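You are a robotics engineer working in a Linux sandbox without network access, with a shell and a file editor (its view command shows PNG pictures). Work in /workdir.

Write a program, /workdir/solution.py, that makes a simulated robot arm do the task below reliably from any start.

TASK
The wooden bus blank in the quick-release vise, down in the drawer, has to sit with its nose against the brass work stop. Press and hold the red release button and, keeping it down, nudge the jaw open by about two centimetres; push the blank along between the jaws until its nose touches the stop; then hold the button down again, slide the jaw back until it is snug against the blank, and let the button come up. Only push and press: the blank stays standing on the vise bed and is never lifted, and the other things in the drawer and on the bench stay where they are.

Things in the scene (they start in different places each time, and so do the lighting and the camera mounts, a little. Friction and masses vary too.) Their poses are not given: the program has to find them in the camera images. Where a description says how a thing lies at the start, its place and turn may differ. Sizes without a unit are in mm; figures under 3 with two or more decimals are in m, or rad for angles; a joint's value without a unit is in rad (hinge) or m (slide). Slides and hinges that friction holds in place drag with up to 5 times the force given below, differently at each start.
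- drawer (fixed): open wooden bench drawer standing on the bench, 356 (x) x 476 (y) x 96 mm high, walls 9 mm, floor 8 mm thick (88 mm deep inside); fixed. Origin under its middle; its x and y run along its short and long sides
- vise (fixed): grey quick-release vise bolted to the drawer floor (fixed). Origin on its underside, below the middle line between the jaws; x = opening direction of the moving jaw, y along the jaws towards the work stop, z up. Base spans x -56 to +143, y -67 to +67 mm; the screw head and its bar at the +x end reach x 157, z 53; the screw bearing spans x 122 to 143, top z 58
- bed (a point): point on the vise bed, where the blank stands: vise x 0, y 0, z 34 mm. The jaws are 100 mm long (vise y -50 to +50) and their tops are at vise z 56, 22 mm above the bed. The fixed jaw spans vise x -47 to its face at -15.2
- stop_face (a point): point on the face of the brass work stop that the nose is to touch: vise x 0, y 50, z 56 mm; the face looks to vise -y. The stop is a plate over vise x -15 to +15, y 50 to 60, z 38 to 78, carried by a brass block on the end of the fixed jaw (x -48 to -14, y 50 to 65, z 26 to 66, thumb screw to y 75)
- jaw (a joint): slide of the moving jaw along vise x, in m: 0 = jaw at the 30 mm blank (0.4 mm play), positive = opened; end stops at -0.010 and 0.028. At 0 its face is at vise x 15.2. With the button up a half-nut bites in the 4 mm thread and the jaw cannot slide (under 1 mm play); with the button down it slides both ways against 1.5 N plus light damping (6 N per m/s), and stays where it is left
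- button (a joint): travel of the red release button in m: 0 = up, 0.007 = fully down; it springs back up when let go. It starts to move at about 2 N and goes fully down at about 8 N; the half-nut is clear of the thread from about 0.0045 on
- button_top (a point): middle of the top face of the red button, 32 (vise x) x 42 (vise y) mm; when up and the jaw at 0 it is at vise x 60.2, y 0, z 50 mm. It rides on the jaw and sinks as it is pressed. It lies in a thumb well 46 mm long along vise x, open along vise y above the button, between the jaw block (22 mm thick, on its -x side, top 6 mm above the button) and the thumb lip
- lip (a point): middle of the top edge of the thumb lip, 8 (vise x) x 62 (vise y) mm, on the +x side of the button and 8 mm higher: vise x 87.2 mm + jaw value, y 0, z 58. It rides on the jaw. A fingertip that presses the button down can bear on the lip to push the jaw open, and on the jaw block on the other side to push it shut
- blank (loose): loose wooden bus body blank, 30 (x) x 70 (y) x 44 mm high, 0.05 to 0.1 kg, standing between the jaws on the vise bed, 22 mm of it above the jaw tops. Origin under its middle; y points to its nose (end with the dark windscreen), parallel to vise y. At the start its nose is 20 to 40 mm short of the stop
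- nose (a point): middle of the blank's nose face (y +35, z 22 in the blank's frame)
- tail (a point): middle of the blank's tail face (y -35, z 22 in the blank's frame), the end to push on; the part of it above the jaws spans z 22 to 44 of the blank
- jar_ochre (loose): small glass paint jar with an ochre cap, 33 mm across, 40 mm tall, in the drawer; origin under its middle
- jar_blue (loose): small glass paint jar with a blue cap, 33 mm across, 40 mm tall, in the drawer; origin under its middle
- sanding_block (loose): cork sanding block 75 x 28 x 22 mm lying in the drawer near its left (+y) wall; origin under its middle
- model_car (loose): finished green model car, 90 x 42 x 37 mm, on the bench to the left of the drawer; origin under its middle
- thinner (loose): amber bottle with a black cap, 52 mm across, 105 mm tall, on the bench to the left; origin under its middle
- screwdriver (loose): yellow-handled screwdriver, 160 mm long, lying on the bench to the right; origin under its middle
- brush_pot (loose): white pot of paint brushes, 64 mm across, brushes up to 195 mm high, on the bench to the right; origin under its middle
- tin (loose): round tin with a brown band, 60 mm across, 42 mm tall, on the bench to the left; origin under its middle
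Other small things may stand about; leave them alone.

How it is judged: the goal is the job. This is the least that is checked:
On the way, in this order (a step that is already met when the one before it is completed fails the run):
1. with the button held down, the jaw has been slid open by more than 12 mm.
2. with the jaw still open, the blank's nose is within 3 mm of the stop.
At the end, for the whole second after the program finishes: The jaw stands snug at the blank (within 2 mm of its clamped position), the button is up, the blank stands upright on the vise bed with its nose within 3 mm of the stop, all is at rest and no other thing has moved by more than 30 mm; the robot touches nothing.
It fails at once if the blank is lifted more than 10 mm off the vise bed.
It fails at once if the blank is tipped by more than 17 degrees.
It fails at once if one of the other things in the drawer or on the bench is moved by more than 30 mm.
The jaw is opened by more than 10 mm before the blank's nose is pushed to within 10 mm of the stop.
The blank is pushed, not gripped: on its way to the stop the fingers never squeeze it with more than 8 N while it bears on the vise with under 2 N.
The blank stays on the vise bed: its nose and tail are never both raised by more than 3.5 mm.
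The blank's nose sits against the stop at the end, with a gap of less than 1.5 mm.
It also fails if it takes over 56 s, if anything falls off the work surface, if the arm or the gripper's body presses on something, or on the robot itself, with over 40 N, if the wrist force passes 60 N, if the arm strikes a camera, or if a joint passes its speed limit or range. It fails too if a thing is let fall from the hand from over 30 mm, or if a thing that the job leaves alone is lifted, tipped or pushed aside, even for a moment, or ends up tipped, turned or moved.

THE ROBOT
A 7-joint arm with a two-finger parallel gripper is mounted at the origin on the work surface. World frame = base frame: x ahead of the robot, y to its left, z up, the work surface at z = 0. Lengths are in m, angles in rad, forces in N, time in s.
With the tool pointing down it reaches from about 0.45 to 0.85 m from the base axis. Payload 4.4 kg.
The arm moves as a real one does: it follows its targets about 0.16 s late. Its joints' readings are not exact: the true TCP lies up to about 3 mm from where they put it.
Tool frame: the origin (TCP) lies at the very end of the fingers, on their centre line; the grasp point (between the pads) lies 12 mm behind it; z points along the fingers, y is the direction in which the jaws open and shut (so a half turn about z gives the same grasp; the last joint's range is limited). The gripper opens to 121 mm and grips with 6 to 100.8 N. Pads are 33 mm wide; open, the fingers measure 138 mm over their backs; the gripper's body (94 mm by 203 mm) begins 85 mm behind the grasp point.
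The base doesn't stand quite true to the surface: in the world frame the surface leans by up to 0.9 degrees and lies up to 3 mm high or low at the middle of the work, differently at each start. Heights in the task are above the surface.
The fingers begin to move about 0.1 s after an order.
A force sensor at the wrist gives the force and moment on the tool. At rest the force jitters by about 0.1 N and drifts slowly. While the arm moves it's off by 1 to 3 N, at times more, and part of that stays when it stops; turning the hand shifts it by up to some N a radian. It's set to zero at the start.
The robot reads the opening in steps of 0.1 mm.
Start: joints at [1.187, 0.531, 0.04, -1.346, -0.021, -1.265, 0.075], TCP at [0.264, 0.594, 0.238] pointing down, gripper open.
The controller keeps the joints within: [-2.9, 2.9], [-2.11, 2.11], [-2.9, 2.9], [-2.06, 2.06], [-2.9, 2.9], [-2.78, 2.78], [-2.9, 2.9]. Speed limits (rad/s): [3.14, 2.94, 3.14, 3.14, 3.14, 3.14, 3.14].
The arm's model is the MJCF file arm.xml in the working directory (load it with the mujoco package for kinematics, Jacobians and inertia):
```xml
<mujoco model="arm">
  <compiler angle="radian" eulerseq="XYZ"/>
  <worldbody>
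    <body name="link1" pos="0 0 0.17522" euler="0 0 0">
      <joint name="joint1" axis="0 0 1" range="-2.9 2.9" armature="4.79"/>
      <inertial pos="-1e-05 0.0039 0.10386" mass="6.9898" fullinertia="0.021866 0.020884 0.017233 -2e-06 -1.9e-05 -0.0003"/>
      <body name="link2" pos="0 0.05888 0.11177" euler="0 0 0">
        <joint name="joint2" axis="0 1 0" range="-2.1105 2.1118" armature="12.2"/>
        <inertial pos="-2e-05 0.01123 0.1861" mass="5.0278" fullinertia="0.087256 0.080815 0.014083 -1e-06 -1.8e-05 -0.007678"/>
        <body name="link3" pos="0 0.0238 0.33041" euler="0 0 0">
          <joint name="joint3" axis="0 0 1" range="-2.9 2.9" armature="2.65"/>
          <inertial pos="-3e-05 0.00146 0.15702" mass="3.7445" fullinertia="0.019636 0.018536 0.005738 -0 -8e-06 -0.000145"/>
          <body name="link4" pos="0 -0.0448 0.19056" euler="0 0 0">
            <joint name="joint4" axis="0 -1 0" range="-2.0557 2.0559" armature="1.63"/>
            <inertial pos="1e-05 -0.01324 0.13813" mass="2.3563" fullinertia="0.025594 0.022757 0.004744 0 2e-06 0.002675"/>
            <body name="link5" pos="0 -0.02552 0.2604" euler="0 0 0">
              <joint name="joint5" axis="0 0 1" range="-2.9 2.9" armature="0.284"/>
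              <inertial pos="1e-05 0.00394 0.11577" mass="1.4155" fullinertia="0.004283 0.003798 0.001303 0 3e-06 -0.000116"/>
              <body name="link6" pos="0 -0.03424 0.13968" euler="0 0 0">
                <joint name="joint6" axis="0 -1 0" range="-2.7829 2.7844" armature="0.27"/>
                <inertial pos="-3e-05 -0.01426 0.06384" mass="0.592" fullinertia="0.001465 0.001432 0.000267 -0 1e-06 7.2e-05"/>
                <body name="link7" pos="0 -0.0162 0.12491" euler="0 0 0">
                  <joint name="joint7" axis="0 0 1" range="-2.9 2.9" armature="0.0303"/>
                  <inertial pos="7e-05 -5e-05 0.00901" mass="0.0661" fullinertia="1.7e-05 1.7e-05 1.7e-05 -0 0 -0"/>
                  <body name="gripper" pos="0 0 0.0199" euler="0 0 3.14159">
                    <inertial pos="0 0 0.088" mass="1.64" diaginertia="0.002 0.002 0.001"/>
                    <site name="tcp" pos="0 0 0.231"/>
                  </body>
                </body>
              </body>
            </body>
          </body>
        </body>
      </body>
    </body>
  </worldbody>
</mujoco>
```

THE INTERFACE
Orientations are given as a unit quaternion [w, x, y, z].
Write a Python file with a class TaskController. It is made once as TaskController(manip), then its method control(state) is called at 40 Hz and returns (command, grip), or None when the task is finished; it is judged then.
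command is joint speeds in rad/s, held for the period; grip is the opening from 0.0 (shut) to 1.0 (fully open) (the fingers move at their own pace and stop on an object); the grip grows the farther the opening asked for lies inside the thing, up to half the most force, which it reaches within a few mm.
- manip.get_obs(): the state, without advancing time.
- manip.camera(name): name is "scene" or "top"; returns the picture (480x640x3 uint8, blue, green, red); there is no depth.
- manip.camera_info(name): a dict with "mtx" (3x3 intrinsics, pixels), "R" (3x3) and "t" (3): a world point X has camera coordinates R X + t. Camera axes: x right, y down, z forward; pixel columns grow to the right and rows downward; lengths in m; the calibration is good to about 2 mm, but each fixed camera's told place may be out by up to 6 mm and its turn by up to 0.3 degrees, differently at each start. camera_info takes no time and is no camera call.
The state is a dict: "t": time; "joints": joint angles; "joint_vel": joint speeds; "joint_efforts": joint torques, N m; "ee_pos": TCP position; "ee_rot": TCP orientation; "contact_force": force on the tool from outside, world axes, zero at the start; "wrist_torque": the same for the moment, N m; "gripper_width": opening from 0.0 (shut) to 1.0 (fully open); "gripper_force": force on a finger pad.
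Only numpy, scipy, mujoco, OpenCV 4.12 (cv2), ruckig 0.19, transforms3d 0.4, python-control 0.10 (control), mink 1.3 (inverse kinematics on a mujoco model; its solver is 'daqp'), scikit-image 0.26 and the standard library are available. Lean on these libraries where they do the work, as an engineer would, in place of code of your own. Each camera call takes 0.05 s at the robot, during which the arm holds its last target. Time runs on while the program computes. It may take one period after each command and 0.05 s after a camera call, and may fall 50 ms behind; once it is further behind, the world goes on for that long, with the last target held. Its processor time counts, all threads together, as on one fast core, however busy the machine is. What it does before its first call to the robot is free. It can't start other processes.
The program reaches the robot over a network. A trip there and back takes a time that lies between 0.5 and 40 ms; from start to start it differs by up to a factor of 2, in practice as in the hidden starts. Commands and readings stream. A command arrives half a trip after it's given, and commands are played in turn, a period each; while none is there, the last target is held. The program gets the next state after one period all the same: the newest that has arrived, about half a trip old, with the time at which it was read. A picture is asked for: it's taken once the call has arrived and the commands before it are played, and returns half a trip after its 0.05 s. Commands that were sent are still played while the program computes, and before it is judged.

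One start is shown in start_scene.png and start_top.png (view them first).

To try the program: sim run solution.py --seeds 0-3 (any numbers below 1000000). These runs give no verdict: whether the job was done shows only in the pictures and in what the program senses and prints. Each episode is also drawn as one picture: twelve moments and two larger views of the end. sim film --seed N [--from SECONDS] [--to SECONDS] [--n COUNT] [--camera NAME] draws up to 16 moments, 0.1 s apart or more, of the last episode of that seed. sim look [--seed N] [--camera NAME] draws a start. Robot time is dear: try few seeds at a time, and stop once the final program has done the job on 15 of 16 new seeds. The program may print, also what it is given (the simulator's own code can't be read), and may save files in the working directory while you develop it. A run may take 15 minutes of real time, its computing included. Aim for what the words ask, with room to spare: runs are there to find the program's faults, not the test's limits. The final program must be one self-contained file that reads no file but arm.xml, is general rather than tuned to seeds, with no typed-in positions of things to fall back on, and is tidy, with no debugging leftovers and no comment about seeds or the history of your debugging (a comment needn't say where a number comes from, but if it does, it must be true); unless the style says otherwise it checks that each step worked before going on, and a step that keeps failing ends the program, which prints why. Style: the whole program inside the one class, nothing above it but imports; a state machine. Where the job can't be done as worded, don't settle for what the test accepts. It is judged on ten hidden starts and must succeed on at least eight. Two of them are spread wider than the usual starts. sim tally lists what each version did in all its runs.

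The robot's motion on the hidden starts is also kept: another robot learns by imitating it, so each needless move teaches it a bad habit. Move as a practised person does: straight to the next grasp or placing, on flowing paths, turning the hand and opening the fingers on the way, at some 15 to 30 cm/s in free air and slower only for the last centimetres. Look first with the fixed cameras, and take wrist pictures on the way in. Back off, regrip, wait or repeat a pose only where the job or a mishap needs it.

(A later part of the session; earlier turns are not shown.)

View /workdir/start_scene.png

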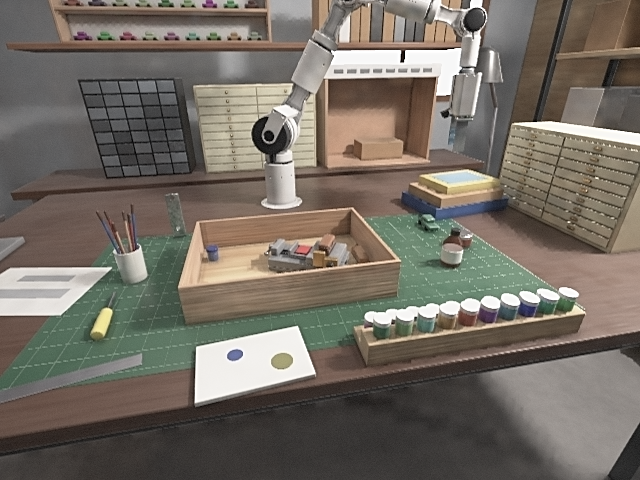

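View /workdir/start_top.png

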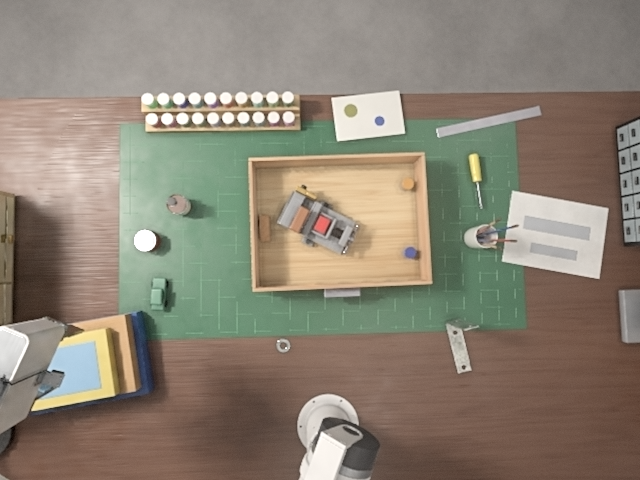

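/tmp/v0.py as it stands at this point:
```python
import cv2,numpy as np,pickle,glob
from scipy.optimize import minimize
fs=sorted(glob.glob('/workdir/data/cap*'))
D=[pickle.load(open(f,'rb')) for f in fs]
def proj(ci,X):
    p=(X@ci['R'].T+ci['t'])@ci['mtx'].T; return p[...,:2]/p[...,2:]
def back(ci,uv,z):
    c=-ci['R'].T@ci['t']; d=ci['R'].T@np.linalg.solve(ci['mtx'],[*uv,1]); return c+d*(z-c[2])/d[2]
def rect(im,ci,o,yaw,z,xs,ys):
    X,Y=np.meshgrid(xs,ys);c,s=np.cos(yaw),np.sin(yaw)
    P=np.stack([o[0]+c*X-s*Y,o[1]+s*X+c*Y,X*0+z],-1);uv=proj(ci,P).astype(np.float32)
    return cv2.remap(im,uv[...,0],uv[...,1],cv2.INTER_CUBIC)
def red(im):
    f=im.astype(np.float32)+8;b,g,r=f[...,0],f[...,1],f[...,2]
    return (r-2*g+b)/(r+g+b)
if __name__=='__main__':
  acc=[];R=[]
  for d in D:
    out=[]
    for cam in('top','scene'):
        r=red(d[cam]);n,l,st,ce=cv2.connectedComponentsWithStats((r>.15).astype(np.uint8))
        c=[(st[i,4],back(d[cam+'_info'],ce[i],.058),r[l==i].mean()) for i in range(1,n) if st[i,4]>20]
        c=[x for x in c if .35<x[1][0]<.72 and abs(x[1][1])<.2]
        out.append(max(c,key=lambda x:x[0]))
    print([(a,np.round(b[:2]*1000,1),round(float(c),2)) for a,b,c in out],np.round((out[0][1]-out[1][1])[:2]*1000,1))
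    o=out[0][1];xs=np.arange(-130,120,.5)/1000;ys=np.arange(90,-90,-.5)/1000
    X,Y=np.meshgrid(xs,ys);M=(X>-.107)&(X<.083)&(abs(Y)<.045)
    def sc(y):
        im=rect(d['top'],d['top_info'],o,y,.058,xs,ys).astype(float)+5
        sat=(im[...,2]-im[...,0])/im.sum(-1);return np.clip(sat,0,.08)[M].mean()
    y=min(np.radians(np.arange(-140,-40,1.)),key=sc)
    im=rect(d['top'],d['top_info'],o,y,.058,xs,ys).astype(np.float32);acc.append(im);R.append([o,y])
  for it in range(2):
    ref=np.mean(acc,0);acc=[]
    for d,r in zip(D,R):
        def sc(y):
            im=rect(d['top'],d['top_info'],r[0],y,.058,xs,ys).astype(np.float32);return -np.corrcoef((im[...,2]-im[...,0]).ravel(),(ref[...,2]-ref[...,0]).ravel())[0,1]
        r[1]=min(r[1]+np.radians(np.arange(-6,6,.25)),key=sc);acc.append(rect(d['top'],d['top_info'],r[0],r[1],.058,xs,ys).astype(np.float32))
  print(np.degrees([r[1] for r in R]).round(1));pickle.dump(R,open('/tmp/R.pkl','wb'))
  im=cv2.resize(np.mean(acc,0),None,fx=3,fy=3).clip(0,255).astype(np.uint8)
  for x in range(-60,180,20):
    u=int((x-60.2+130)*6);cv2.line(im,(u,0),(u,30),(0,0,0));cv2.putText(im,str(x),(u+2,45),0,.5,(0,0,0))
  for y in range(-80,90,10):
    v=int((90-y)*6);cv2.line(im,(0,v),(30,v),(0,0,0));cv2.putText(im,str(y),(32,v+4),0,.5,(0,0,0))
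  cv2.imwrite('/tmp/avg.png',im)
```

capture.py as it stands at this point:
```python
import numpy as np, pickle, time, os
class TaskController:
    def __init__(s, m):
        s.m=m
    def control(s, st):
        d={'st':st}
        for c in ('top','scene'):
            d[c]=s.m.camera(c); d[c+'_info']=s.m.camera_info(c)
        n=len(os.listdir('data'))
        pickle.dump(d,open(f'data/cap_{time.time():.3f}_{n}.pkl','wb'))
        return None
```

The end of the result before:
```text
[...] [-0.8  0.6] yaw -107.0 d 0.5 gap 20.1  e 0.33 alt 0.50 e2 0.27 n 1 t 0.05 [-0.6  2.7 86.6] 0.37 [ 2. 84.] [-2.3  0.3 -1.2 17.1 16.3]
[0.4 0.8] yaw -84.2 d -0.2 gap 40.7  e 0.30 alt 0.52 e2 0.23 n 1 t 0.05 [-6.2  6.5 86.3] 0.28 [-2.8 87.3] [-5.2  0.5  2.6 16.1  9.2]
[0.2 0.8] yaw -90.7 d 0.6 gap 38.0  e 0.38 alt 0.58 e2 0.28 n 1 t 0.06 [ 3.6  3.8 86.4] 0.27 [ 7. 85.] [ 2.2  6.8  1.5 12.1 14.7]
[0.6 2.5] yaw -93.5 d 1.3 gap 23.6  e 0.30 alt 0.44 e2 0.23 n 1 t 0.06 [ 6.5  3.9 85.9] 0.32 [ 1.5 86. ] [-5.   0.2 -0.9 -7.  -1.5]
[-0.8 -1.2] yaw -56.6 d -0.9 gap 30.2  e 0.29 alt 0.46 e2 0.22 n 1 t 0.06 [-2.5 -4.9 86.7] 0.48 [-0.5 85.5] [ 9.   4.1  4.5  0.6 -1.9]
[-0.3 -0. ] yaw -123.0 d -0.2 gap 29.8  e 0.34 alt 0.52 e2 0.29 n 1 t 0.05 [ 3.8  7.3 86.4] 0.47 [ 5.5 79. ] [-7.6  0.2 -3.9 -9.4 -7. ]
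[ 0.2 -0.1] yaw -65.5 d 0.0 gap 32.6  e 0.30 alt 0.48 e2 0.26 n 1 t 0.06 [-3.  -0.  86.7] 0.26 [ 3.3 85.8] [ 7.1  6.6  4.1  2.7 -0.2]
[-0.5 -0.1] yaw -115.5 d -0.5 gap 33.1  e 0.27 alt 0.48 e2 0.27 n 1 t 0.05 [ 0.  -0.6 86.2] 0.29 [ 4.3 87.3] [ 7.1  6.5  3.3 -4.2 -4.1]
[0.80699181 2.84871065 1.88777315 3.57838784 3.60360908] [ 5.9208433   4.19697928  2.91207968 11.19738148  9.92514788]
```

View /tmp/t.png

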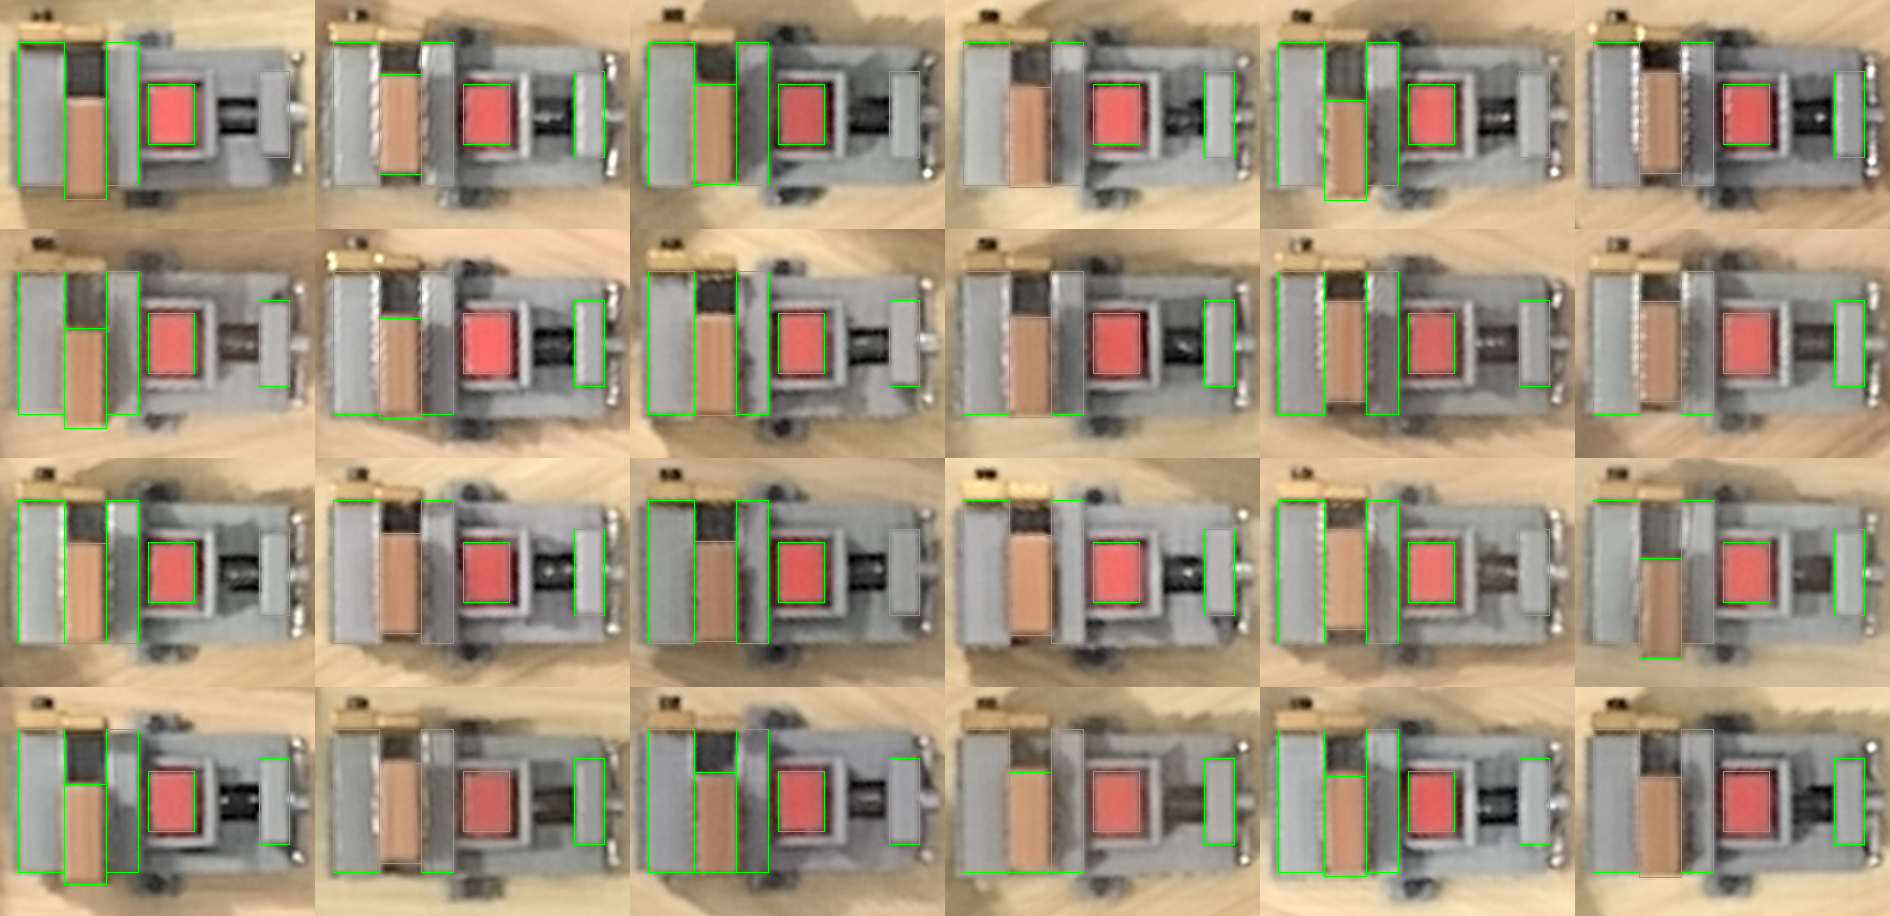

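```bash
cd /workdir; cat > probe.py <<'E'
import sys,pickle,time,numpy as np,mujoco,mink,cv2
from scipy.spatial.transform import Rotation as Rot
E
python - <<'E'
s=open('/tmp/v0.py').read();a=s[s.index('def proj'):s.index("if __name__")]
s=open('/tmp/v2.py').read();b=s[s.index('from scipy.optimize'):s.index("if __name__")]
open('/workdir/probe.py','a').write(a+b+'''
class TaskController:
    def __init__(s,m):
        s.m=m;s.model=mujoco.MjModel.from_xml_path('arm.xml');s.cfg=mink.Configuration(s.model)
        s.task=mink.FrameTask('tcp','site',1.,1.);s.post=mink.PostureTask(s.model,cost=[0,0,1e-2,0,0,0,0]);s.post.set_target(np.zeros(7))
        s.g=s.run();s.log=[];s.tag='';s.pics=[];s.o=None
    def control(s,st):
        s.st=st
        try: next(s.g)
        except StopIteration:
            pickle.dump((s.log,s.pics),open('data/probe.pkl','wb'));return None
        s.task.set_target(mink.SE3.from_rotation_and_translation(mink.SO3.from_matrix(s.R),s.o+s.V@s.p))
        v=mink.solve_ik(s.cfg,[s.task,s.post],.025,'daqp',1e-6);s.cfg.integrate_inplace(v,.025)
        s.log.append((s.tag,st['t'],s.p.copy(),s.pos(),s.F(),st['wrist_torque']@s.V,st['gripper_width'],st['joints'],s.cfg.q.copy()))
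        return v,0.
    def pos(s): return (s.st['ee_pos']-s.o)@s.V
    def F(s): return s.st['contact_force']@s.V
    def go(s,p,T,R=None):
        p0=s.p.copy();R0=s.R.copy();w=Rot.from_matrix((R if R is not None else R0)@R0.T).as_rotvec();n=int(T*40)
        for i in range(1,n+1):
            u=i/n;u=u**3*(10-15*u+6*u*u);s.p=p0+u*(np.array(p)-p0);s.R=Rot.from_rotvec(w*u).as_matrix()@R0;yield
    def wait(s,T):
        for i in range(int(T*40)): yield
    def touch(s,d,v,f,lim):
        d=np.array(d,float);F0=s.F();n=0
        while -(s.F()-F0)@d<f and n*v/40<lim: s.p=s.p+d*v/40;n+=1;yield
        print(s.tag,(s.pos()*1e3).round(1),(s.p*1e3).round(1),s.F().round(1))
        yield from s.wait(.5)
        print('   ',(s.pos()*1e3).round(1),s.F().round(1))
    def snap(s): s.pics.append((s.tag,s.pos(),s.m.camera('scene'),s.m.camera('top'),s.m.camera_info('scene'),s.o,s.V))
    def run(s):
        s.cfg.update(s.st['joints']);im=s.m.camera('top');ci=s.m.camera_info('top');p=fit(im,ci)[0];f=flange(im,ci)[0];print(p,f)
        s.V=Rot.from_euler('z',p[2]).as_matrix();s.o=np.array([*(p[:2]-f[:2]),.008])-s.V@[.0602,0,0]
        s.p=s.pos();s.R=Rot.from_quat(s.st['ee_rot'],scalar_first=True).as_matrix();s.snap()
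        R=s.V@np.array([[0,1,0],[1,0,0],[0,0,-1.]])
        s.tag='transit';yield from s.go([.06,0,.15],3.5,R);yield from s.go([.06,0,.06],1);yield from s.wait(.5);s.snap()
        s.tag='half';yield from s.touch([0,0,-1],.008,2.5,.02)
        s.tag='lip';yield from s.touch([1,0,0],.01,7,.025);xl=s.pos()[0]
        s.tag='block';yield from s.touch([-1,0,0],.01,15,.045);xb=s.pos()[0]
        s.tag='up';yield from s.go(s.p+[.004,0,.006],.5);yield from s.go([.06,0,.056],.6);yield from s.wait(.3)
        s.tag='press';yield from s.touch([0,0,-1],.012,12,.025);s.snap()
        s.tag='open';yield from s.go(s.p+[.02,0,0],1);yield from s.wait(.4);s.snap()
        s.tag='up';yield from s.go(s.p*[1,1,0]+[0,0,.065],.7);yield from s.wait(.4);s.snap()
        s.tag='side';yield from s.go([.08,.016,.056],.6);yield from s.wait(.3)
        s.tag='cheek';yield from s.touch([0,0,-1],.012,12,.025)
        s.tag='up';yield from s.go(s.p*[1,1,0]+[0,0,.065],.7);yield from s.go([.08,-.016,.056],.7);yield from s.wait(.3)
        s.tag='cheek2';yield from s.touch([0,0,-1],.012,12,.025)
        s.tag='up';yield from s.go(s.p*[1,1,0]+[0,0,.065],.7);yield from s.go([.08,0,.06],.6);yield from s.wait(.3)
''')
E
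sim run probe.py --seeds 19
```

```text
seed 19: ran (29.28 s, 0.17 s of it while the program computed)
  peaks (forces smoothed over 0.04 s; joint_speed as a share of its limit): {'wrist_N': 32.68, 'joint_speed': 0.2}
  printed:
    [ 0.59787107  0.05760333 -1.63144538  0.02364555] [0.00646927 0.00393145 0.08593265]
    half [60.1  0.1 47.4] [60.  0. 46.] [ 0.4 -0.6  5. ]
        [60.1  0.1 46.4] [ 0.8 -1.3  5.5]
    lip [77.6  0.7 45.6] [81.5  0.  46. ] [-7.1  0.1  5.8]
        [77.6  0.7 45.6] [-8.2  0.2  6.1]
    block [48.4  0.3 46. ] [43.7  0.  46. ] [7.8 0.4 5. ]
        [48.4  0.3 46. ] [9.1 0.9 5. ]
    press [60.1  0.1 42.2] [60.   0.  39.8] [ 0.8 -2.7 12.6]
        [60.2  0.2 42. ] [-1.1 -7.1 25. ]
    cheek [80.  16.2 45.8] [80.  16.  43.4] [ 0.7 -2.7 14.7]
        [80.  16.3 45.7] [ 0.6 -7.  25.4]
    cheek2 [ 80.  -15.9  45.5] [ 80.  -16.   43.1] [ 0.5 -3.2 18. ]
        [ 80.  -15.9  45.4] [ 0.9 -6.4 27.7]
seed 19 drawn, picture: /workdir/pics/film_25_19.png
1 run
```

View /workdir/pics/film_25_19.png

```bash
cd /workdir; python -c "
import pickle,numpy as np,cv2
np.set_printoptions(suppress=True,linewidth=200)
L,P=pickle.load(open('data/probe.pkl','rb'))
for i,l in enumerate(L):
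    if (l[0] in('half','press','open') and i%2==0) or (l[0] in('lip','block') and i%6==0) or i%16==0: print(l[0],round(l[1],3),(l[2]*1e3).round(1),(l[3]*1e3).round(1),l[4].round(1),l[5].round(2),round(l[6],3))
T=[]
for t,pos,sc,top,ci,o,V in P[1:]:
    u=ci['mtx']@(ci['R']@(o+V@[.06,0,.09])+ci['t']);u=(u[:2]/u[2]).astype(int)
    T.append(cv2.resize(sc[u[1]-70:u[1]+40,u[0]-45:u[0]+45],None,fx=5,fy=5,interpolation=cv2.INTER_CUBIC))
cv2.imwrite('/tmp/z.png',np.hstack(T))
"; python -c "import matplotlib"
```

View /tmp/z.png

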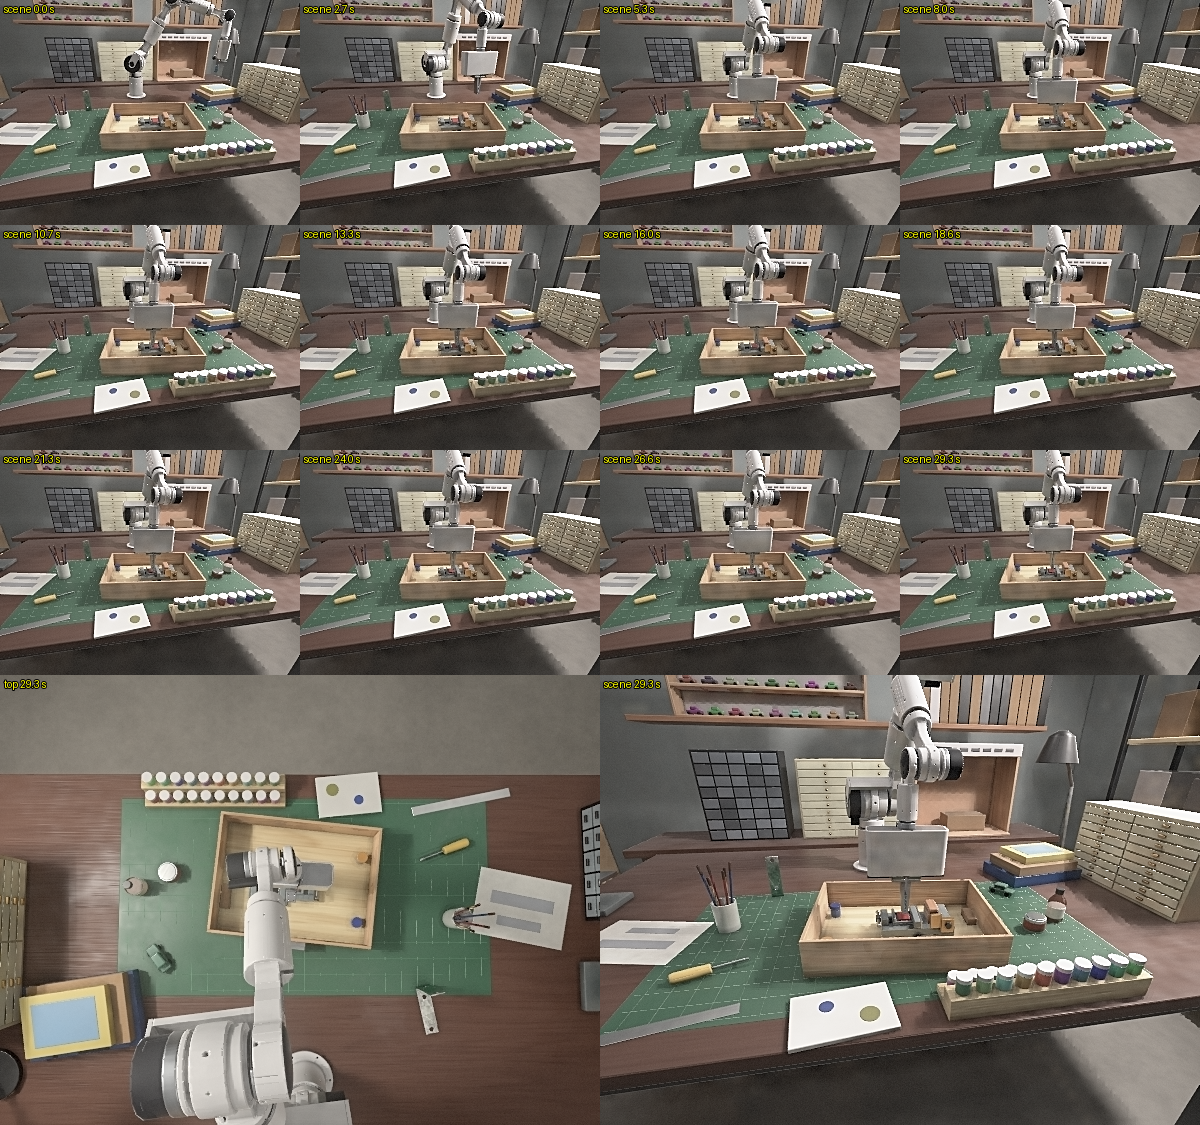

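```text
transit 0.0 [-459.4 -359.9  230.5] [-459.4 -359.9  230.5] [0. 0. 0.] [-0.01 -0.   -0.  ] 1.0
transit 0.725 [-451.7 -354.6  229.3] [-457.9 -358.9  230.3] [-0.6 -0.  -0.2] [-0.03  0.03 -0.01] 0.651
transit 1.125 [-413.1 -327.9  223.3] [-434.4 -342.7  226.5] [-0.4 -0.2 -0.5] [-0.02  0.04 -0.  ] 0.106
transit 1.525 [-337.2 -275.3  211.5] [-374.7 -300.8  217.6] [-1.7  0.5 -0.8] [-0.01  0.02  0.01] 0.003
transit 1.925 [-234.4 -204.   195.6] [-282.5 -236.6  203.6] [-0.2  0.4  1. ] [-0.01  0.02 -0.01] 0.003
transit 2.325 [-124.4 -127.8  178.6] [-173.4 -161.1  187. ] [-0.3  0.1  0.1] [ 0.02 -0.01 -0.  ] 0.003
transit 2.725 [-29.7 -62.1 163.9] [-69.  -90.3 170.8] [ 0.4  1.4 -0.4] [ 0.03 -0.04 -0.01] 0.003
transit 3.125 [ 32.7 -18.9 154.2] [  9.5 -35.9 158.5] [0.4 0.7 0.7] [ 0.05 -0.04  0.  ] 0.003
transit 3.525 [ 57.8  -1.5 150.3] [ 50.1  -7.1 151.6] [0.9 0.8 0.2] [ 0.04 -0.05  0.  ] 0.003
transit 3.925 [ 60.    0.  148.6] [ 59.6  -0.3 150.2] [ 0.   0.2 -0.1] [ 0.02 -0.02 -0.01] 0.003
transit 4.325 [ 60.    0.  100.8] [ 60.    0.5 128.4] [0.1 0.2 0.7] [-0.   -0.02  0.01] 0.003
transit 4.725 [60.   0.  60.3] [60.4 -0.6 70.3] [ 0.2  0.2 -0.5] [ 0.02 -0.01  0.01] 0.003
transit 5.125 [60.  0. 60.] [60.   0.4 60.7] [0.3 0.8 0. ] [ 0.01 -0.01 -0.01] 0.003
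half 5.325 [60.   0.  59.8] [60.   0.2 60.4] [0.3 0.7 0.2] [ 0.   -0.01  0.  ] 0.003
half 5.483 [60.   0.  59.4] [60.   0.1 60.1] [0.4 0.6 0. ] [ 0.01 -0.01 -0.  ] 0.003
half 5.533 [60.  0. 59.] [60.   0.1 60.1] [ 0.3  0.4 -0.1] [ 0.01 -0.01  0.  ] 0.003
half 5.583 [60.   0.  58.6] [60.   0.1 59.9] [ 0.4  0.7 -0.1] [ 0.01 -0.01  0.  ] 0.003
half 5.633 [60.   0.  58.2] [60.1  0.1 59.6] [ 0.6  0.4 -0.3] [ 0.01 -0.01  0.01] 0.003
half 5.683 [60.   0.  57.8] [60.   0.1 59.2] [ 0.6  0.5 -0.2] [ 0.02 -0.01 -0.  ] 0.003
half 5.733 [60.   0.  57.4] [60.   0.1 58.8] [ 0.4  0.5 -0.3] [ 0.01 -0.01  0.  ] 0.003
half 5.783 [60.  0. 57.] [60.1  0.  58.4] [ 0.7  0.5 -0.4] [ 0.02 -0.01  0.  ] 0.003
half 5.833 [60.   0.  56.6] [60.  0. 58.] [0.8 0.2 0.1] [ 0.01 -0.01  0.01] 0.003
half 5.883 [60.   0.  56.2] [60.1  0.  57.6] [ 0.5  0.2 -0.2] [ 0.01 -0.01  0.01] 0.003
half 5.933 [60.   0.  55.8] [60.1  0.  57.2] [ 0.6 -0.1 -0.2] [ 0.02 -0.01  0.01] 0.003
half 5.983 [60.   0.  55.4] [60.1  0.  56.8] [ 0.6 -0.1 -0.2] [ 0.01 -0.02  0.01] 0.003
half 6.033 [60.  0. 55.] [60.1  0.  56.4] [ 0.6  0.  -0.4] [ 0.02 -0.01  0.01] 0.003
half 6.083 [60.   0.  54.6] [60.1  0.  56. ] [ 0.2  0.1 -0.7] [ 0.01 -0.01  0.  ] 0.003
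half 6.133 [60.   0.  54.2] [60.1  0.  55.6] [ 0.5  0.4 -0.5] [ 0.01 -0.   -0.  ] 0.003
half 6.183 [60.   0.  53.8] [60.1  0.  55.2] [ 0.4  0.5 -0.6] [ 0.01 -0.01  0.  ] 0.003
half 6.233 [60.   0.  53.4] [60.1  0.  54.9] [ 0.5  0.3 -0.4] [ 0.01 -0.01  0.01] 0.003
half 6.283 [60.  0. 53.] [60.1  0.  54.4] [ 0.4  0.4 -0.5] [ 0.01 -0.01  0.01] 0.003
half 6.333 [60.   0.  52.6] [60.1  0.  54. ] [ 0.5  0.3 -0. ] [ 0.01 -0.02 -0.  ] 0.003
half 6.383 [60.   0.  52.2] [60.   0.  53.6] [ 0.5  0.6 -0.1] [ 0.01 -0.01  0.  ] 0.003
half 6.433 [60.   0.  51.8] [60.1  0.  53.2] [0.4 0.7 0.2] [ 0.01 -0.   -0.01] 0.003
half 6.483 [60.   0.  51.4] [60.1  0.  52.8] [ 0.2  0.3 -0.1] [ 0.01 -0.01 -0.  ] 0.003
half 6.533 [60.  0. 51.] [60.1  0.  52.5] [0.  0.2 0.2] [ 0. -0.  0.] 0.003
half 6.583 [60.   0.  50.6] [60.1  0.  52.1] [0.2 0.1 0.1] [ 0.01 -0.    0.  ] 0.003
half 6.633 [60.   0.  50.2] [60.1  0.  51.7] [0.4 0.5 0.1] [ 0.01 -0.01 -0.  ] 0.003
half 6.683 [60.   0.  49.8] [60.1  0.  51.2] [ 0.4  0.8 -0.1] [ 0.01 -0.02 -0.  ] 0.003
half 6.733 [60.   0.  49.4] [60.1  0.  50.9] [-0.2  0.5 -0.2] [ 0.01 -0.02  0.  ] 0.003
half 6.783 [60.  0. 49.] [60.1  0.  50.4] [ 0.2  0.6 -0. ] [ 0.01 -0.01 -0.  ] 0.003
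half 6.833 [60.   0.  48.6] [60.1  0.  50. ] [0.1 0.4 0. ] [ 0.01 -0.01  0.01] 0.003
half 6.883 [60.   0.  48.2] [60.1  0.  49.6] [-0.   0.1 -0.2] [ 0.02 -0.01  0.  ] 0.003
half 6.933 [60.   0.  47.8] [60.1  0.1 49.3] [ 0.  -0.1  1.2] [-0.05 -0.02  0.  ] 0.003
half 6.983 [60.   0.  47.4] [60.1  0.1 49. ] [0.3 0.3 1.4] [-0.07 -0.01  0.  ] 0.003
half 7.033 [60.  0. 47.] [60.1  0.1 48.6] [0.4 0.1 1.2] [-0.08 -0.02 -0.  ] 0.003
half 7.083 [60.   0.  46.6] [60.1  0.1 48.2] [0.4 0.  1.6] [-0.08 -0.    0.  ] 0.003
half 7.133 [60.   0.  46.2] [60.1  0.1 47.8] [ 0.3 -0.2  1.6] [-0.08 -0.    0.  ] 0.003
half 7.183 [60.  0. 46.] [60.1  0.1 47.4] [ 0.4 -0.6  5. ] [-0.18  0.    0.01] 0.003
half 7.233 [60.  0. 46.] [60.1  0.1 47.1] [ 0.7 -1.   5.3] [-0.28  0.01  0.01] 0.003
half 7.283 [60.  0. 46.] [60.1  0.1 46.8] [ 0.6 -0.7  5.2] [-0.28  0.01  0.01] 0.003
half 7.333 [60.  0. 46.] [60.1  0.1 46.6] [ 0.6 -1.1  5.4] [-0.27  0.    0.01] 0.003
half 7.383 [60.  0. 46.] [60.   0.1 46.5] [ 0.5 -1.1  5.5] [-0.27  0.01  0.02] 0.003
half 7.433 [60.  0. 46.] [60.1  0.1 46.4] [ 0.8 -1.2  5.5] [-0.28  0.01  0.02] 0.003
half 7.483 [60.  0. 46.] [60.1  0.1 46.4] [ 0.6 -1.2  5.6] [-0.28  0.    0.02] 0.003
half 7.533 [60.  0. 46.] [60.1  0.1 46.4] [ 0.7 -1.1  5.4] [-0.3   0.01  0.02] 0.003
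half 7.583 [60.  0. 46.] [60.1  0.1 46.4] [ 0.7 -1.2  5.5] [-0.28  0.    0.02] 0.003
half 7.633 [60.  0. 46.] [60.1  0.1 46.4] [ 0.7 -1.   5.5] [-0.29  0.01  0.02] 0.003
lip 7.783 [61.2  0.  46. ] [60.1  0.1 46.4] [ 0.4 -1.3  5.5] [-0.3   0.06  0.02] 0.003
lip 7.933 [62.8  0.  46. ] [60.3  0.1 46.3] [-1.4 -1.4  5.5] [-0.33  0.56  0.04] 0.003
lip 8.033 [63.8  0.  46. ] [60.5  0.1 46.1] [-3.9 -1.7  6. ] [-0.39  1.13  0.05] 0.003
lip 8.083 [64.2  0.  46. ] [60.6  0.2 46. ] [-4.3 -2.   6.1] [-0.38  1.27  0.05] 0.003
lip 8.233 [65.8  0.  46. ] [61.7  0.4 45.9] [-4.3 -0.6  5.9] [-0.18  1.24  0.06] 0.003
lip 8.383 [67.2  0.  46. ] [63.1  0.6 45.8] [-4.7 -0.2  6.1] [-0.05  1.27  0.05] 0.003
lip 8.433 [67.8  0.  46. ] [63.6  0.7 45.8] [-4.7 -0.1  5.9] [-0.03  1.28  0.06] 0.003
lip 8.533 [68.8  0.  46. ] [64.5  0.8 45.7] [-4.7  0.4  6. ] [0.01 1.29 0.05] 0.003
lip 8.683 [70.2  0.  46. ] [66.1  0.8 45.7] [-4.2  0.3  5.8] [0.06 1.2  0.05] 0.003
lip 8.833 [71.8  0.  46. ] [67.7  0.9 45.7] [-4.5  0.1  5.3] [0.08 1.17 0.04] 0.003
lip 8.983 [73.3  0.  46. ] [69.2  0.8 45.7] [-4.5  0.   5.4] [0.08 1.16 0.03] 0.003
lip 9.133 [74.8  0.  46. ] [70.7  0.8 45.7] [-4.2  0.2  5.3] [0.07 1.14 0.04] 0.003
lip 9.233 [75.8  0.  46. ] [71.7  0.8 45.7] [-4.2  0.1  5.4] [0.08 1.14 0.05] 0.003
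lip 9.283 [76.3  0.  46. ] [72.2  0.8 45.7] [-4.  -0.2  5.2] [0.07 1.13 0.05] 0.003
lip 9.433 [77.8  0.  46. ] [73.7  0.8 45.7] [-4.4  0.5  5.1] [0.07 1.11 0.04] 0.003
lip 9.583 [79.3  0.  46. ] [75.2  0.7 45.6] [-4.2  0.3  5. ] [0.06 1.1  0.04] 0.003
lip 9.633 [79.8  0.  46. ] [75.7  0.7 45.6] [-4.4  0.3  5.3] [0.05 1.11 0.04] 0.003
lip 9.733 [80.8  0.  46. ] [76.7  0.7 45.6] [-4.3  0.4  5.3] [0.05 1.09 0.04] 0.003
lip 9.883 [81.5  0.  46. ] [77.6  0.7 45.6] [-7.1 -0.   5.9] [-0.06  1.81  0.05] 0.003
lip 10.033 [81.5  0.  46. ] [77.6  0.7 45.6] [-8.1 -0.2  5.9] [-0.09  2.02  0.04] 0.003
lip 10.183 [81.5  0.  46. ] [77.6  0.7 45.6] [-7.8 -0.   6.1] [-0.09  2.03  0.04] 0.003
block 10.333 [81.3  0.  46. ] [77.6  0.7 45.6] [-8.2  0.2  6.1] [-0.09  2.02  0.03] 0.003
block 10.433 [80.3  0.  46. ] [77.6  0.7 45.6] [-7.9  0.1  6. ] [-0.09  2.01  0.04] 0.003
block 10.483 [79.8  0.  46. ] [77.6  0.7 45.6] [-7.9  0.1  6. ] [-0.08  2.01  0.04] 0.003
block 10.633 [78.3  0.  46. ] [77.6  0.7 45.6] [-3.6  0.6  4.9] [0.13 0.94 0.03] 0.003
block 10.783 [76.8  0.  46. ] [77.4  0.7 45.7] [-0.8  0.2  4.9] [-0.    0.17  0.01] 0.003
block 10.833 [76.3  0.  46. ] [77.4  0.7 45.7] [0.1 0.2 4.9] [ 0.02 -0.02  0.  ] 0.003
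block 10.933 [75.3  0.  46. ] [77.3  0.7 45.8] [1.7 0.3 5.2] [ 0.05 -0.43 -0.01] 0.003
block 11.083 [73.8  0.  46. ] [76.7  0.6 45.8] [2.8 1.5 5.2] [ 0.27 -0.58 -0.02] 0.003
block 11.233 [72.3  0.  46. ] [76.2  0.6 46. ] [4.7 0.9 5. ] [ 0.19 -1.05 -0.05] 0.003
block 11.383 [70.8  0.  46. ] [74.8  0.5 46. ] [4.6 0.9 4.9] [ 0.14 -1.12 -0.04] 0.003
block 11.533 [69.2  0.  46. ] [73.4  0.5 46.1] [5.  0.3 5.5] [ 0.12 -1.16 -0.05] 0.003
block 11.633 [68.2  0.  46. ] [72.5  0.5 46.1] [5.  0.6 5.8] [ 0.1  -1.17 -0.04] 0.003
block 11.683 [67.8  0.  46. ] [72.   0.5 46.1] [5.1 0.6 5.5] [ 0.1  -1.18 -0.04] 0.003
block 11.833 [66.2  0.  46. ] [70.5  0.5 46.1] [5.6 0.9 5.7] [ 0.08 -1.17 -0.04] 0.003
block 11.983 [64.8  0.  46. ] [69.2  0.5 46.1] [5.4 0.3 5.9] [ 0.07 -1.21 -0.04] 0.003
block 12.033 [64.2  0.  46. ] [68.6  0.5 46.1] [5.4 0.5 5.6] [ 0.07 -1.22 -0.04] 0.003
block 12.133 [63.2  0.  46. ] [67.7  0.5 46.1] [5.4 0.6 6.3] [ 0.08 -1.22 -0.04] 0.003
block 12.283 [61.8  0.  46. ] [66.2  0.5 46.1] [5.5 0.6 5.8] [ 0.08 -1.25 -0.04] 0.003
block 12.433 [60.2  0.  46. ] [64.7  0.5 46.1] [5.3 0.3 5.7] [ 0.07 -1.26 -0.04] 0.003
block 12.583 [58.8  0.  46. ] [63.2  0.5 46.1] [5.7 0.5 5.7] [ 0.07 -1.25 -0.04] 0.003
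block 12.733 [57.2  0.  46. ] [61.7  0.5 46.1] [5.4 0.1 6.2] [ 0.05 -1.24 -0.04] 0.003
block 12.833 [56.2  0.  46. ] [60.7  0.5 46.1] [5.5 0.3 6.2] [ 0.04 -1.24 -0.05] 0.003
block 12.883 [55.7  0.  46. ] [60.2  0.4 46.1] [5.4 0.3 6.1] [ 0.05 -1.27 -0.04] 0.003
block 13.033 [54.2  0.  46. ] [58.7  0.4 46.1] [ 5.5 -0.1  5.8] [ 0.05 -1.27 -0.05] 0.003
block 13.183 [52.7  0.  46. ] [57.2  0.4 46.1] [5.6 0.8 6.2] [ 0.04 -1.27 -0.04] 0.003
block 13.233 [52.2  0.  46. ] [56.7  0.4 46.1] [5.5 0.5 6.4] [ 0.03 -1.27 -0.05] 0.003
block 13.333 [51.2  0.  46. ] [55.7  0.4 46.1] [5.4 0.6 5.5] [ 0.04 -1.25 -0.05] 0.003
block 13.483 [49.7  0.  46. ] [54.2  0.4 46.1] [5.5 0.  5.8] [ 0.04 -1.27 -0.04] 0.003
block 13.633 [48.2  0.  46. ] [52.7  0.4 46.1] [ 5.4 -0.1  5.5] [ 0.03 -1.2  -0.03] 0.003
block 13.783 [46.7  0.  46. ] [51.2  0.4 46. ] [5.1 0.2 5.4] [ 0.04 -1.22 -0.02] 0.003
block 13.933 [45.2  0.  46. ] [49.9  0.4 46. ] [5.6 0.2 5.5] [ 0.04 -1.44 -0.02] 0.004
block 14.033 [44.2  0.  46. ] [49.   0.4 46. ] [5.9 0.1 5.6] [ 0.04 -1.46 -0.02] 0.004
block 14.083 [43.7  0.  46. ] [48.6  0.4 46. ] [6.1 0.3 5.3] [ 0.04 -1.46 -0.01] 0.004
block 14.233 [43.7  0.  46. ] [48.4  0.3 46. ] [8.7 0.9 5. ] [ 0.12 -2.14 -0.  ] 0.003
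block 14.383 [43.7  0.  46. ] [48.4  0.3 46. ] [9.2 0.8 5.1] [ 0.11 -2.2   0.02] 0.003
block 14.433 [43.7  0.  46. ] [48.4  0.4 46. ] [9.1 0.7 5.1] [ 0.11 -2.2   0.01] 0.003
block 14.533 [43.7  0.  46. ] [48.4  0.3 46. ] [9.  0.8 5.1] [ 0.11 -2.2   0.02] 0.003
up 14.833 [45.7  0.  49. ] [48.4  0.3 46.1] [8.6 2.  2.6] [ 0.39 -2.11  0.01] 0.003
up 15.233 [49.   0.  52.4] [48.2 -0.6 51. ] [ 3.1  1.1 -2.5] [ 0.16 -0.7   0.01] 0.003
up 15.633 [59.9  0.  56. ] [55.1  0.7 55.1] [ 0.3  0.5 -0.3] [ 0.02 -0.03  0.  ] 0.003
press 16.033 [60.   0.  55.4] [59.3  0.1 56. ] [-0.2  0.4 -0.9] [ 0.03 -0.01  0.  ] 0.003
press 16.083 [60.   0.  54.8] [59.4  0.1 56. ] [-0.2  0.3 -0.6] [ 0.02 -0.01 -0.01] 0.003
press 16.133 [60.   0.  54.2] [59.6  0.  56. ] [-0.   0.5 -0.6] [ 0.03 -0.02 -0.01] 0.003
press 16.183 [60.   0.  53.6] [59.8 -0.2 55.9] [-0.   0.3 -0. ] [ 0.02 -0.01 -0.  ] 0.003
press 16.233 [60.  0. 53.] [59.9 -0.3 55.7] [ 0.2  0.1 -0.2] [-0.   -0.02  0.01] 0.003
press 16.283 [60.   0.  52.4] [59.9 -0.1 55.2] [ 0.3  0.2 -0.1] [ 0.02 -0.02 -0.  ] 0.003
press 16.333 [60.   0.  51.8] [59.9 -0.1 54.6] [ 0.2  0.3 -0. ] [ 0.01 -0.02  0.01] 0.003
press 16.383 [60.   0.  51.2] [59.9 -0.1 53.9] [ 0.4  0.3 -0.1] [ 0.01 -0.01  0.  ] 0.003
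press 16.433 [60.   0.  50.6] [60.  -0.  53.1] [ 0.2  0.3 -0.3] [ 0.01 -0.02 -0.01] 0.003
press 16.483 [60.  0. 50.] [60.  -0.1 52.4] [ 0.2  0.3 -0.4] [ 0.02 -0.02 -0.01] 0.003
press 16.533 [60.   0.  49.4] [60.  -0.1 51.7] [ 0.1  0.6 -0.6] [ 0.01 -0.01 -0.01] 0.003
press 16.583 [60.   0.  48.8] [60.  -0.1 51. ] [ 0.2  0.6 -0.2] [ 0.01 -0.01 -0.  ] 0.003
press 16.633 [60.   0.  48.2] [60.  -0.1 50.4] [ 0.3  0.3 -0.6] [ 0.   -0.02 -0.  ] 0.003
press 16.683 [60.   0.  47.6] [60.  -0.  49.8] [ 0.   0.5 -0.4] [ 0.02 -0.02  0.01] 0.003
press 16.733 [60.  0. 47.] [60.1  0.  49.2] [0.1 0.2 1.6] [-0.07  0.02 -0.  ] 0.003
press 16.783 [60.   0.  46.4] [60.  -0.  48.7] [ 0.1 -0.3  1.6] [-0.1   0.04 -0.  ] 0.003
press 16.833 [60.   0.  45.8] [60.   0.  48.1] [ 0.1 -0.9  1.7] [-0.1   0.04  0.01] 0.003
press 16.883 [60.   0.  45.2] [60.   0.  47.5] [ 0.2 -0.5  1.9] [-0.12  0.05  0.01] 0.003
press 16.933 [60.   0.  44.6] [60.  0. 47.] [-0.  -1.1  5.5] [-0.3   0.06  0.02] 0.003
press 16.983 [60.  0. 44.] [60.   0.1 46.5] [ 0.2 -1.5  5.4] [-0.34  0.07  0.01] 0.003
press 17.033 [60.   0.  43.4] [60.  0. 46.] [ 0.3 -1.3  5.4] [-0.36  0.06  0.01] 0.003
press 17.083 [60.   0.  42.8] [60.1  0.1 45.4] [ 0.2 -1.4  5.9] [-0.36  0.06  0.  ] 0.003
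press 17.133 [60.   0.  42.2] [60.   0.1 44.8] [ 0.1 -1.4  6. ] [-0.38  0.07  0.01] 0.003
press 17.183 [60.   0.  41.6] [60.   0.1 44.2] [-0.  -1.2  6.2] [-0.38  0.07  0.02] 0.003
press 17.233 [60.  0. 41.] [60.   0.1 43.7] [ 0.1 -1.5  6.2] [-0.4   0.07  0.02] 0.003
press 17.283 [60.   0.  40.4] [60.   0.1 43.1] [ 0.1 -1.8  6.5] [-0.4   0.08  0.03] 0.003
press 17.333 [60.   0.  39.8] [60.   0.1 42.5] [ 0.1 -1.9  6.5] [-0.41  0.08  0.02] 0.003
press 17.383 [60.   0.  39.8] [60.2  0.2 42.1] [-0.3 -4.2 18.6] [-0.88  0.22  0.03] 0.003
press 17.433 [60.   0.  39.8] [60.2  0.2 42.1] [-1.3 -5.5 22.5] [-1.23  0.47  0.05] 0.003
press 17.483 [60.   0.  39.8] [60.2  0.2 42. ] [-1.  -5.9 22.9] [-1.35  0.41  0.06] 0.003
press 17.533 [60.   0.  39.8] [60.2  0.2 42. ] [-1.1 -6.3 23.6] [-1.5   0.36  0.06] 0.003
press 17.583 [60.   0.  39.8] [60.2  0.2 42. ] [-1.  -6.9 23.9] [-1.59  0.38  0.07] 0.003
press 17.633 [60.   0.  39.8] [60.2  0.2 42. ] [-1.2 -7.1 24.2] [-1.66  0.48  0.07] 0.003
press 17.683 [60.   0.  39.8] [60.2  0.2 42. ] [-1.1 -7.2 24.3] [-1.67  0.47  0.07] 0.003
press 17.733 [60.   0.  39.8] [60.2  0.2 42. ] [-1.1 -7.3 24.3] [-1.68  0.47  0.07] 0.003
press 17.783 [60.   0.  39.8] [60.2  0.2 42. ] [-1.1 -7.3 24.3] [-1.69  0.46  0.07] 0.003
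press 17.833 [60.   0.  39.8] [60.2  0.3 42. ] [-1.1 -7.1 24.7] [-1.68  0.46  0.07] 0.003
open 17.983 [60.   0.  39.8] [60.2  0.2 42. ] [-1.1 -7.1 24.8] [-1.68  0.46  0.07] 0.003
open 18.033 [60.2  0.  39.8] [60.2  0.2 42. ] [-1.1 -7.1 24.9] [-1.68  0.45  0.08] 0.003
open 18.083 [60.5  0.  39.8] [60.2  0.2 42. ] [-1.  -7.1 25. ] [-1.68  0.46  0.07] 0.003
open 18.133 [61.2  0.  39.8] [60.2  0.3 42. ] [-1.1 -7.2 24.7] [-1.67  0.45  0.07] 0.003
open 18.183 [62.1  0.  39.8] [60.2  0.2 42. ] [-1.4 -6.9 25. ] [-1.65  0.53  0.05] 0.003
open 18.233 [63.3  0.  39.8] [60.4  0.2 42. ] [-1.6 -7.3 25.8] [-1.71  0.63  0.06] 0.003
open 18.283 [64.7  0.  39.8] [60.8  0.3 41.9] [-2.  -7.5 27.5] [-1.76  0.65  0.05] 0.003
open 18.333 [66.3  0.  39.8] [61.5  0.3 41.9] [-2.2 -7.5 29.3] [-1.82  0.66  0.06] 0.003
open 18.383 [68.1  0.  39.8] [62.4  0.3 41.9] [-2.3 -7.8 31.1] [-1.9   0.67  0.04] 0.003
open 18.433 [70.   0.  39.8] [63.7  0.3 41.8] [-1.9 -7.8 31.5] [-1.93  0.67  0.05] 0.003
open 18.483 [71.9  0.  39.8] [65.2  0.3 41.8] [-2.  -8.  30.9] [-1.93  0.67  0.05] 0.003
open 18.533 [73.7  0.  39.8] [66.8  0.3 41.9] [-1.5 -8.2 31.1] [-1.91  0.67  0.05] 0.003
open 18.583 [75.3  0.  39.8] [68.5  0.3 41.8] [-1.4 -7.5 30.7] [-1.9   0.65  0.06] 0.003
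open 18.633 [76.7  0.  39.8] [70.3  0.3 41.8] [-1.3 -7.7 30.5] [-1.89  0.64  0.05] 0.003
open 18.683 [77.9  0.  39.8] [72.1  0.3 41.8] [-1.8 -7.6 30.3] [-1.87  0.62  0.05] 0.003
open 18.733 [78.8  0.  39.8] [73.8  0.3 41.8] [-1.4 -7.6 30.6] [-1.86  0.62  0.06] 0.003
open 18.783 [79.5  0.  39.8] [75.3  0.3 41.8] [-1.8 -8.  30. ] [-1.85  0.59  0.05] 0.003
open 18.833 [79.8  0.  39.8] [76.7  0.3 41.8] [-1.5 -7.5 30.1] [-1.84  0.61  0.06] 0.003
open 18.883 [80.   0.  39.8] [77.8  0.3 41.8] [-1.8 -7.4 30.1] [-1.83  0.57  0.07] 0.003
open 18.933 [80.   0.  39.8] [78.7  0.3 41.8] [-1.5 -7.7 30. ] [-1.81  0.56  0.07] 0.003
open 18.983 [80.   0.  39.8] [79.3  0.3 41.8] [-1.4 -7.5 30.2] [-1.82  0.57  0.08] 0.003
open 19.033 [80.   0.  39.8] [79.6  0.3 41.8] [-1.3 -7.3 29.9] [-1.82  0.57  0.08] 0.003
open 19.083 [80.   0.  39.8] [79.8  0.3 41.8] [-1.5 -7.4 30.2] [-1.83  0.57  0.07] 0.003
open 19.133 [80.   0.  39.8] [79.9  0.3 41.8] [-1.7 -7.5 30.2] [-1.82  0.59  0.07] 0.003
open 19.183 [80.   0.  39.8] [80.   0.3 41.7] [-1.4 -7.6 30.1] [-1.82  0.58  0.06] 0.003
open 19.233 [80.   0.  39.8] [79.9  0.3 41.7] [-1.4 -7.6 29.9] [-1.82  0.59  0.07] 0.003
open 19.283 [80.   0.  39.8] [79.9  0.3 41.8] [-1.6 -7.6 30.1] [-1.82  0.58  0.06] 0.003
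open 19.333 [80.   0.  39.8] [79.9  0.3 41.8] [-1.5 -7.5 30.1] [-1.82  0.59  0.07] 0.003
up 19.833 [80.   0.  55.7] [80.   0.1 44.4] [-1.6  0.7  5.3] [0.08 0.53 0.02] 0.003
up 20.233 [80.  0. 65.] [80.5  0.1 63.8] [0.1 0.8 0.3] [ 0.02 -0.   -0.  ] 0.003
side 20.733 [80.   0.6 64.7] [80.5 -0.  64.9] [ 0.5  0.5 -0.8] [ 0.02 -0.01  0.01] 0.003
side 21.133 [80.  15.4 56.3] [80.   9.5 60.3] [ 0.2  0.9 -0.2] [ 0.02 -0.02  0.  ] 0.003
side 21.533 [80. 16. 56.] [80.1 15.9 56. ] [ 0.6  0.6 -0.4] [ 0.01 -0.01  0.02] 0.003
cheek 21.933 [80.  16.  51.2] [79.9 16.6 53.8] [ 0.9  0.9 -0.3] [ 0.02 -0.    0.01] 0.003
cheek 22.333 [80.  16.  46.4] [80.  16.1 48.7] [0.5 0.4 1.7] [-0.05 -0.08 -0.  ] 0.003
cheek 22.733 [80.  16.  43.4] [80.  16.2 45.7] [ 0.7 -5.7 22.3] [-1.29  0.06  0.02] 0.003
up 23.133 [80.  16.  43.5] [80.  16.2 45.7] [ 0.6 -6.9 25.4] [-1.56  0.06  0.02] 0.003
up 23.533 [80.  16.  59.7] [80.1 16.  49.1] [0.6 1.5 0.4] [ 0.39 -0.    0.  ] 0.003
up 23.933 [80.  13.8 64.4] [80.1 16.  64.5] [ 0.5  0.7 -0.4] [ 0.04 -0.01  0.01] 0.003
up 24.333 [ 80.  -13.8  56.6] [80.6 -2.1 59.9] [ 0.3  0.4 -1.4] [ 0.   -0.02  0.01] 0.003
up 24.733 [ 80. -16.  56.] [ 79.9 -15.6  56.2] [ 0.4  1.  -0.5] [ 0.   -0.01  0.  ] 0.003
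cheek2 25.133 [ 80.  -16.   51.8] [ 80.  -15.6  54.5] [ 0.2  0.8 -0.3] [ 0.01 -0.02 -0.01] 0.003
cheek2 25.533 [ 80. -16.  47.] [ 80.  -15.9  49.2] [0.7 0.1 1.3] [-0.   -0.1  -0.01] 0.003
cheek2 25.933 [ 80.  -16.   43.1] [ 80.  -15.9  45.4] [ 0.4 -3.9 24.2] [-1.13  0.02  0.02] 0.003
cheek2 26.333 [ 80.  -16.   43.1] [ 80.  -15.9  45.4] [ 1.1 -6.7 27.8] [-1.86 -0.11  0.01] 0.003
up 26.733 [ 80.  -16.   55.5] [ 80.  -16.   46.4] [1.  1.3 4.9] [ 0.17 -0.09 -0.01] 0.003
up 27.133 [ 80.  -15.7  64.9] [ 80.  -15.9  63.7] [ 0.6  0.2 -0.3] [ 0.02 -0.    0.01] 0.003
up 27.533 [80.  -1.  60.3] [79.2 -7.8 62.9] [ 0.3  0.6 -0.5] [ 0.02 -0.02  0.  ] 0.003
up 27.933 [80.  0. 60.] [80.  -0.2 60. ] [0.4 0.5 0.1] [ 0.02 -0.01  0.  ] 0.003
```

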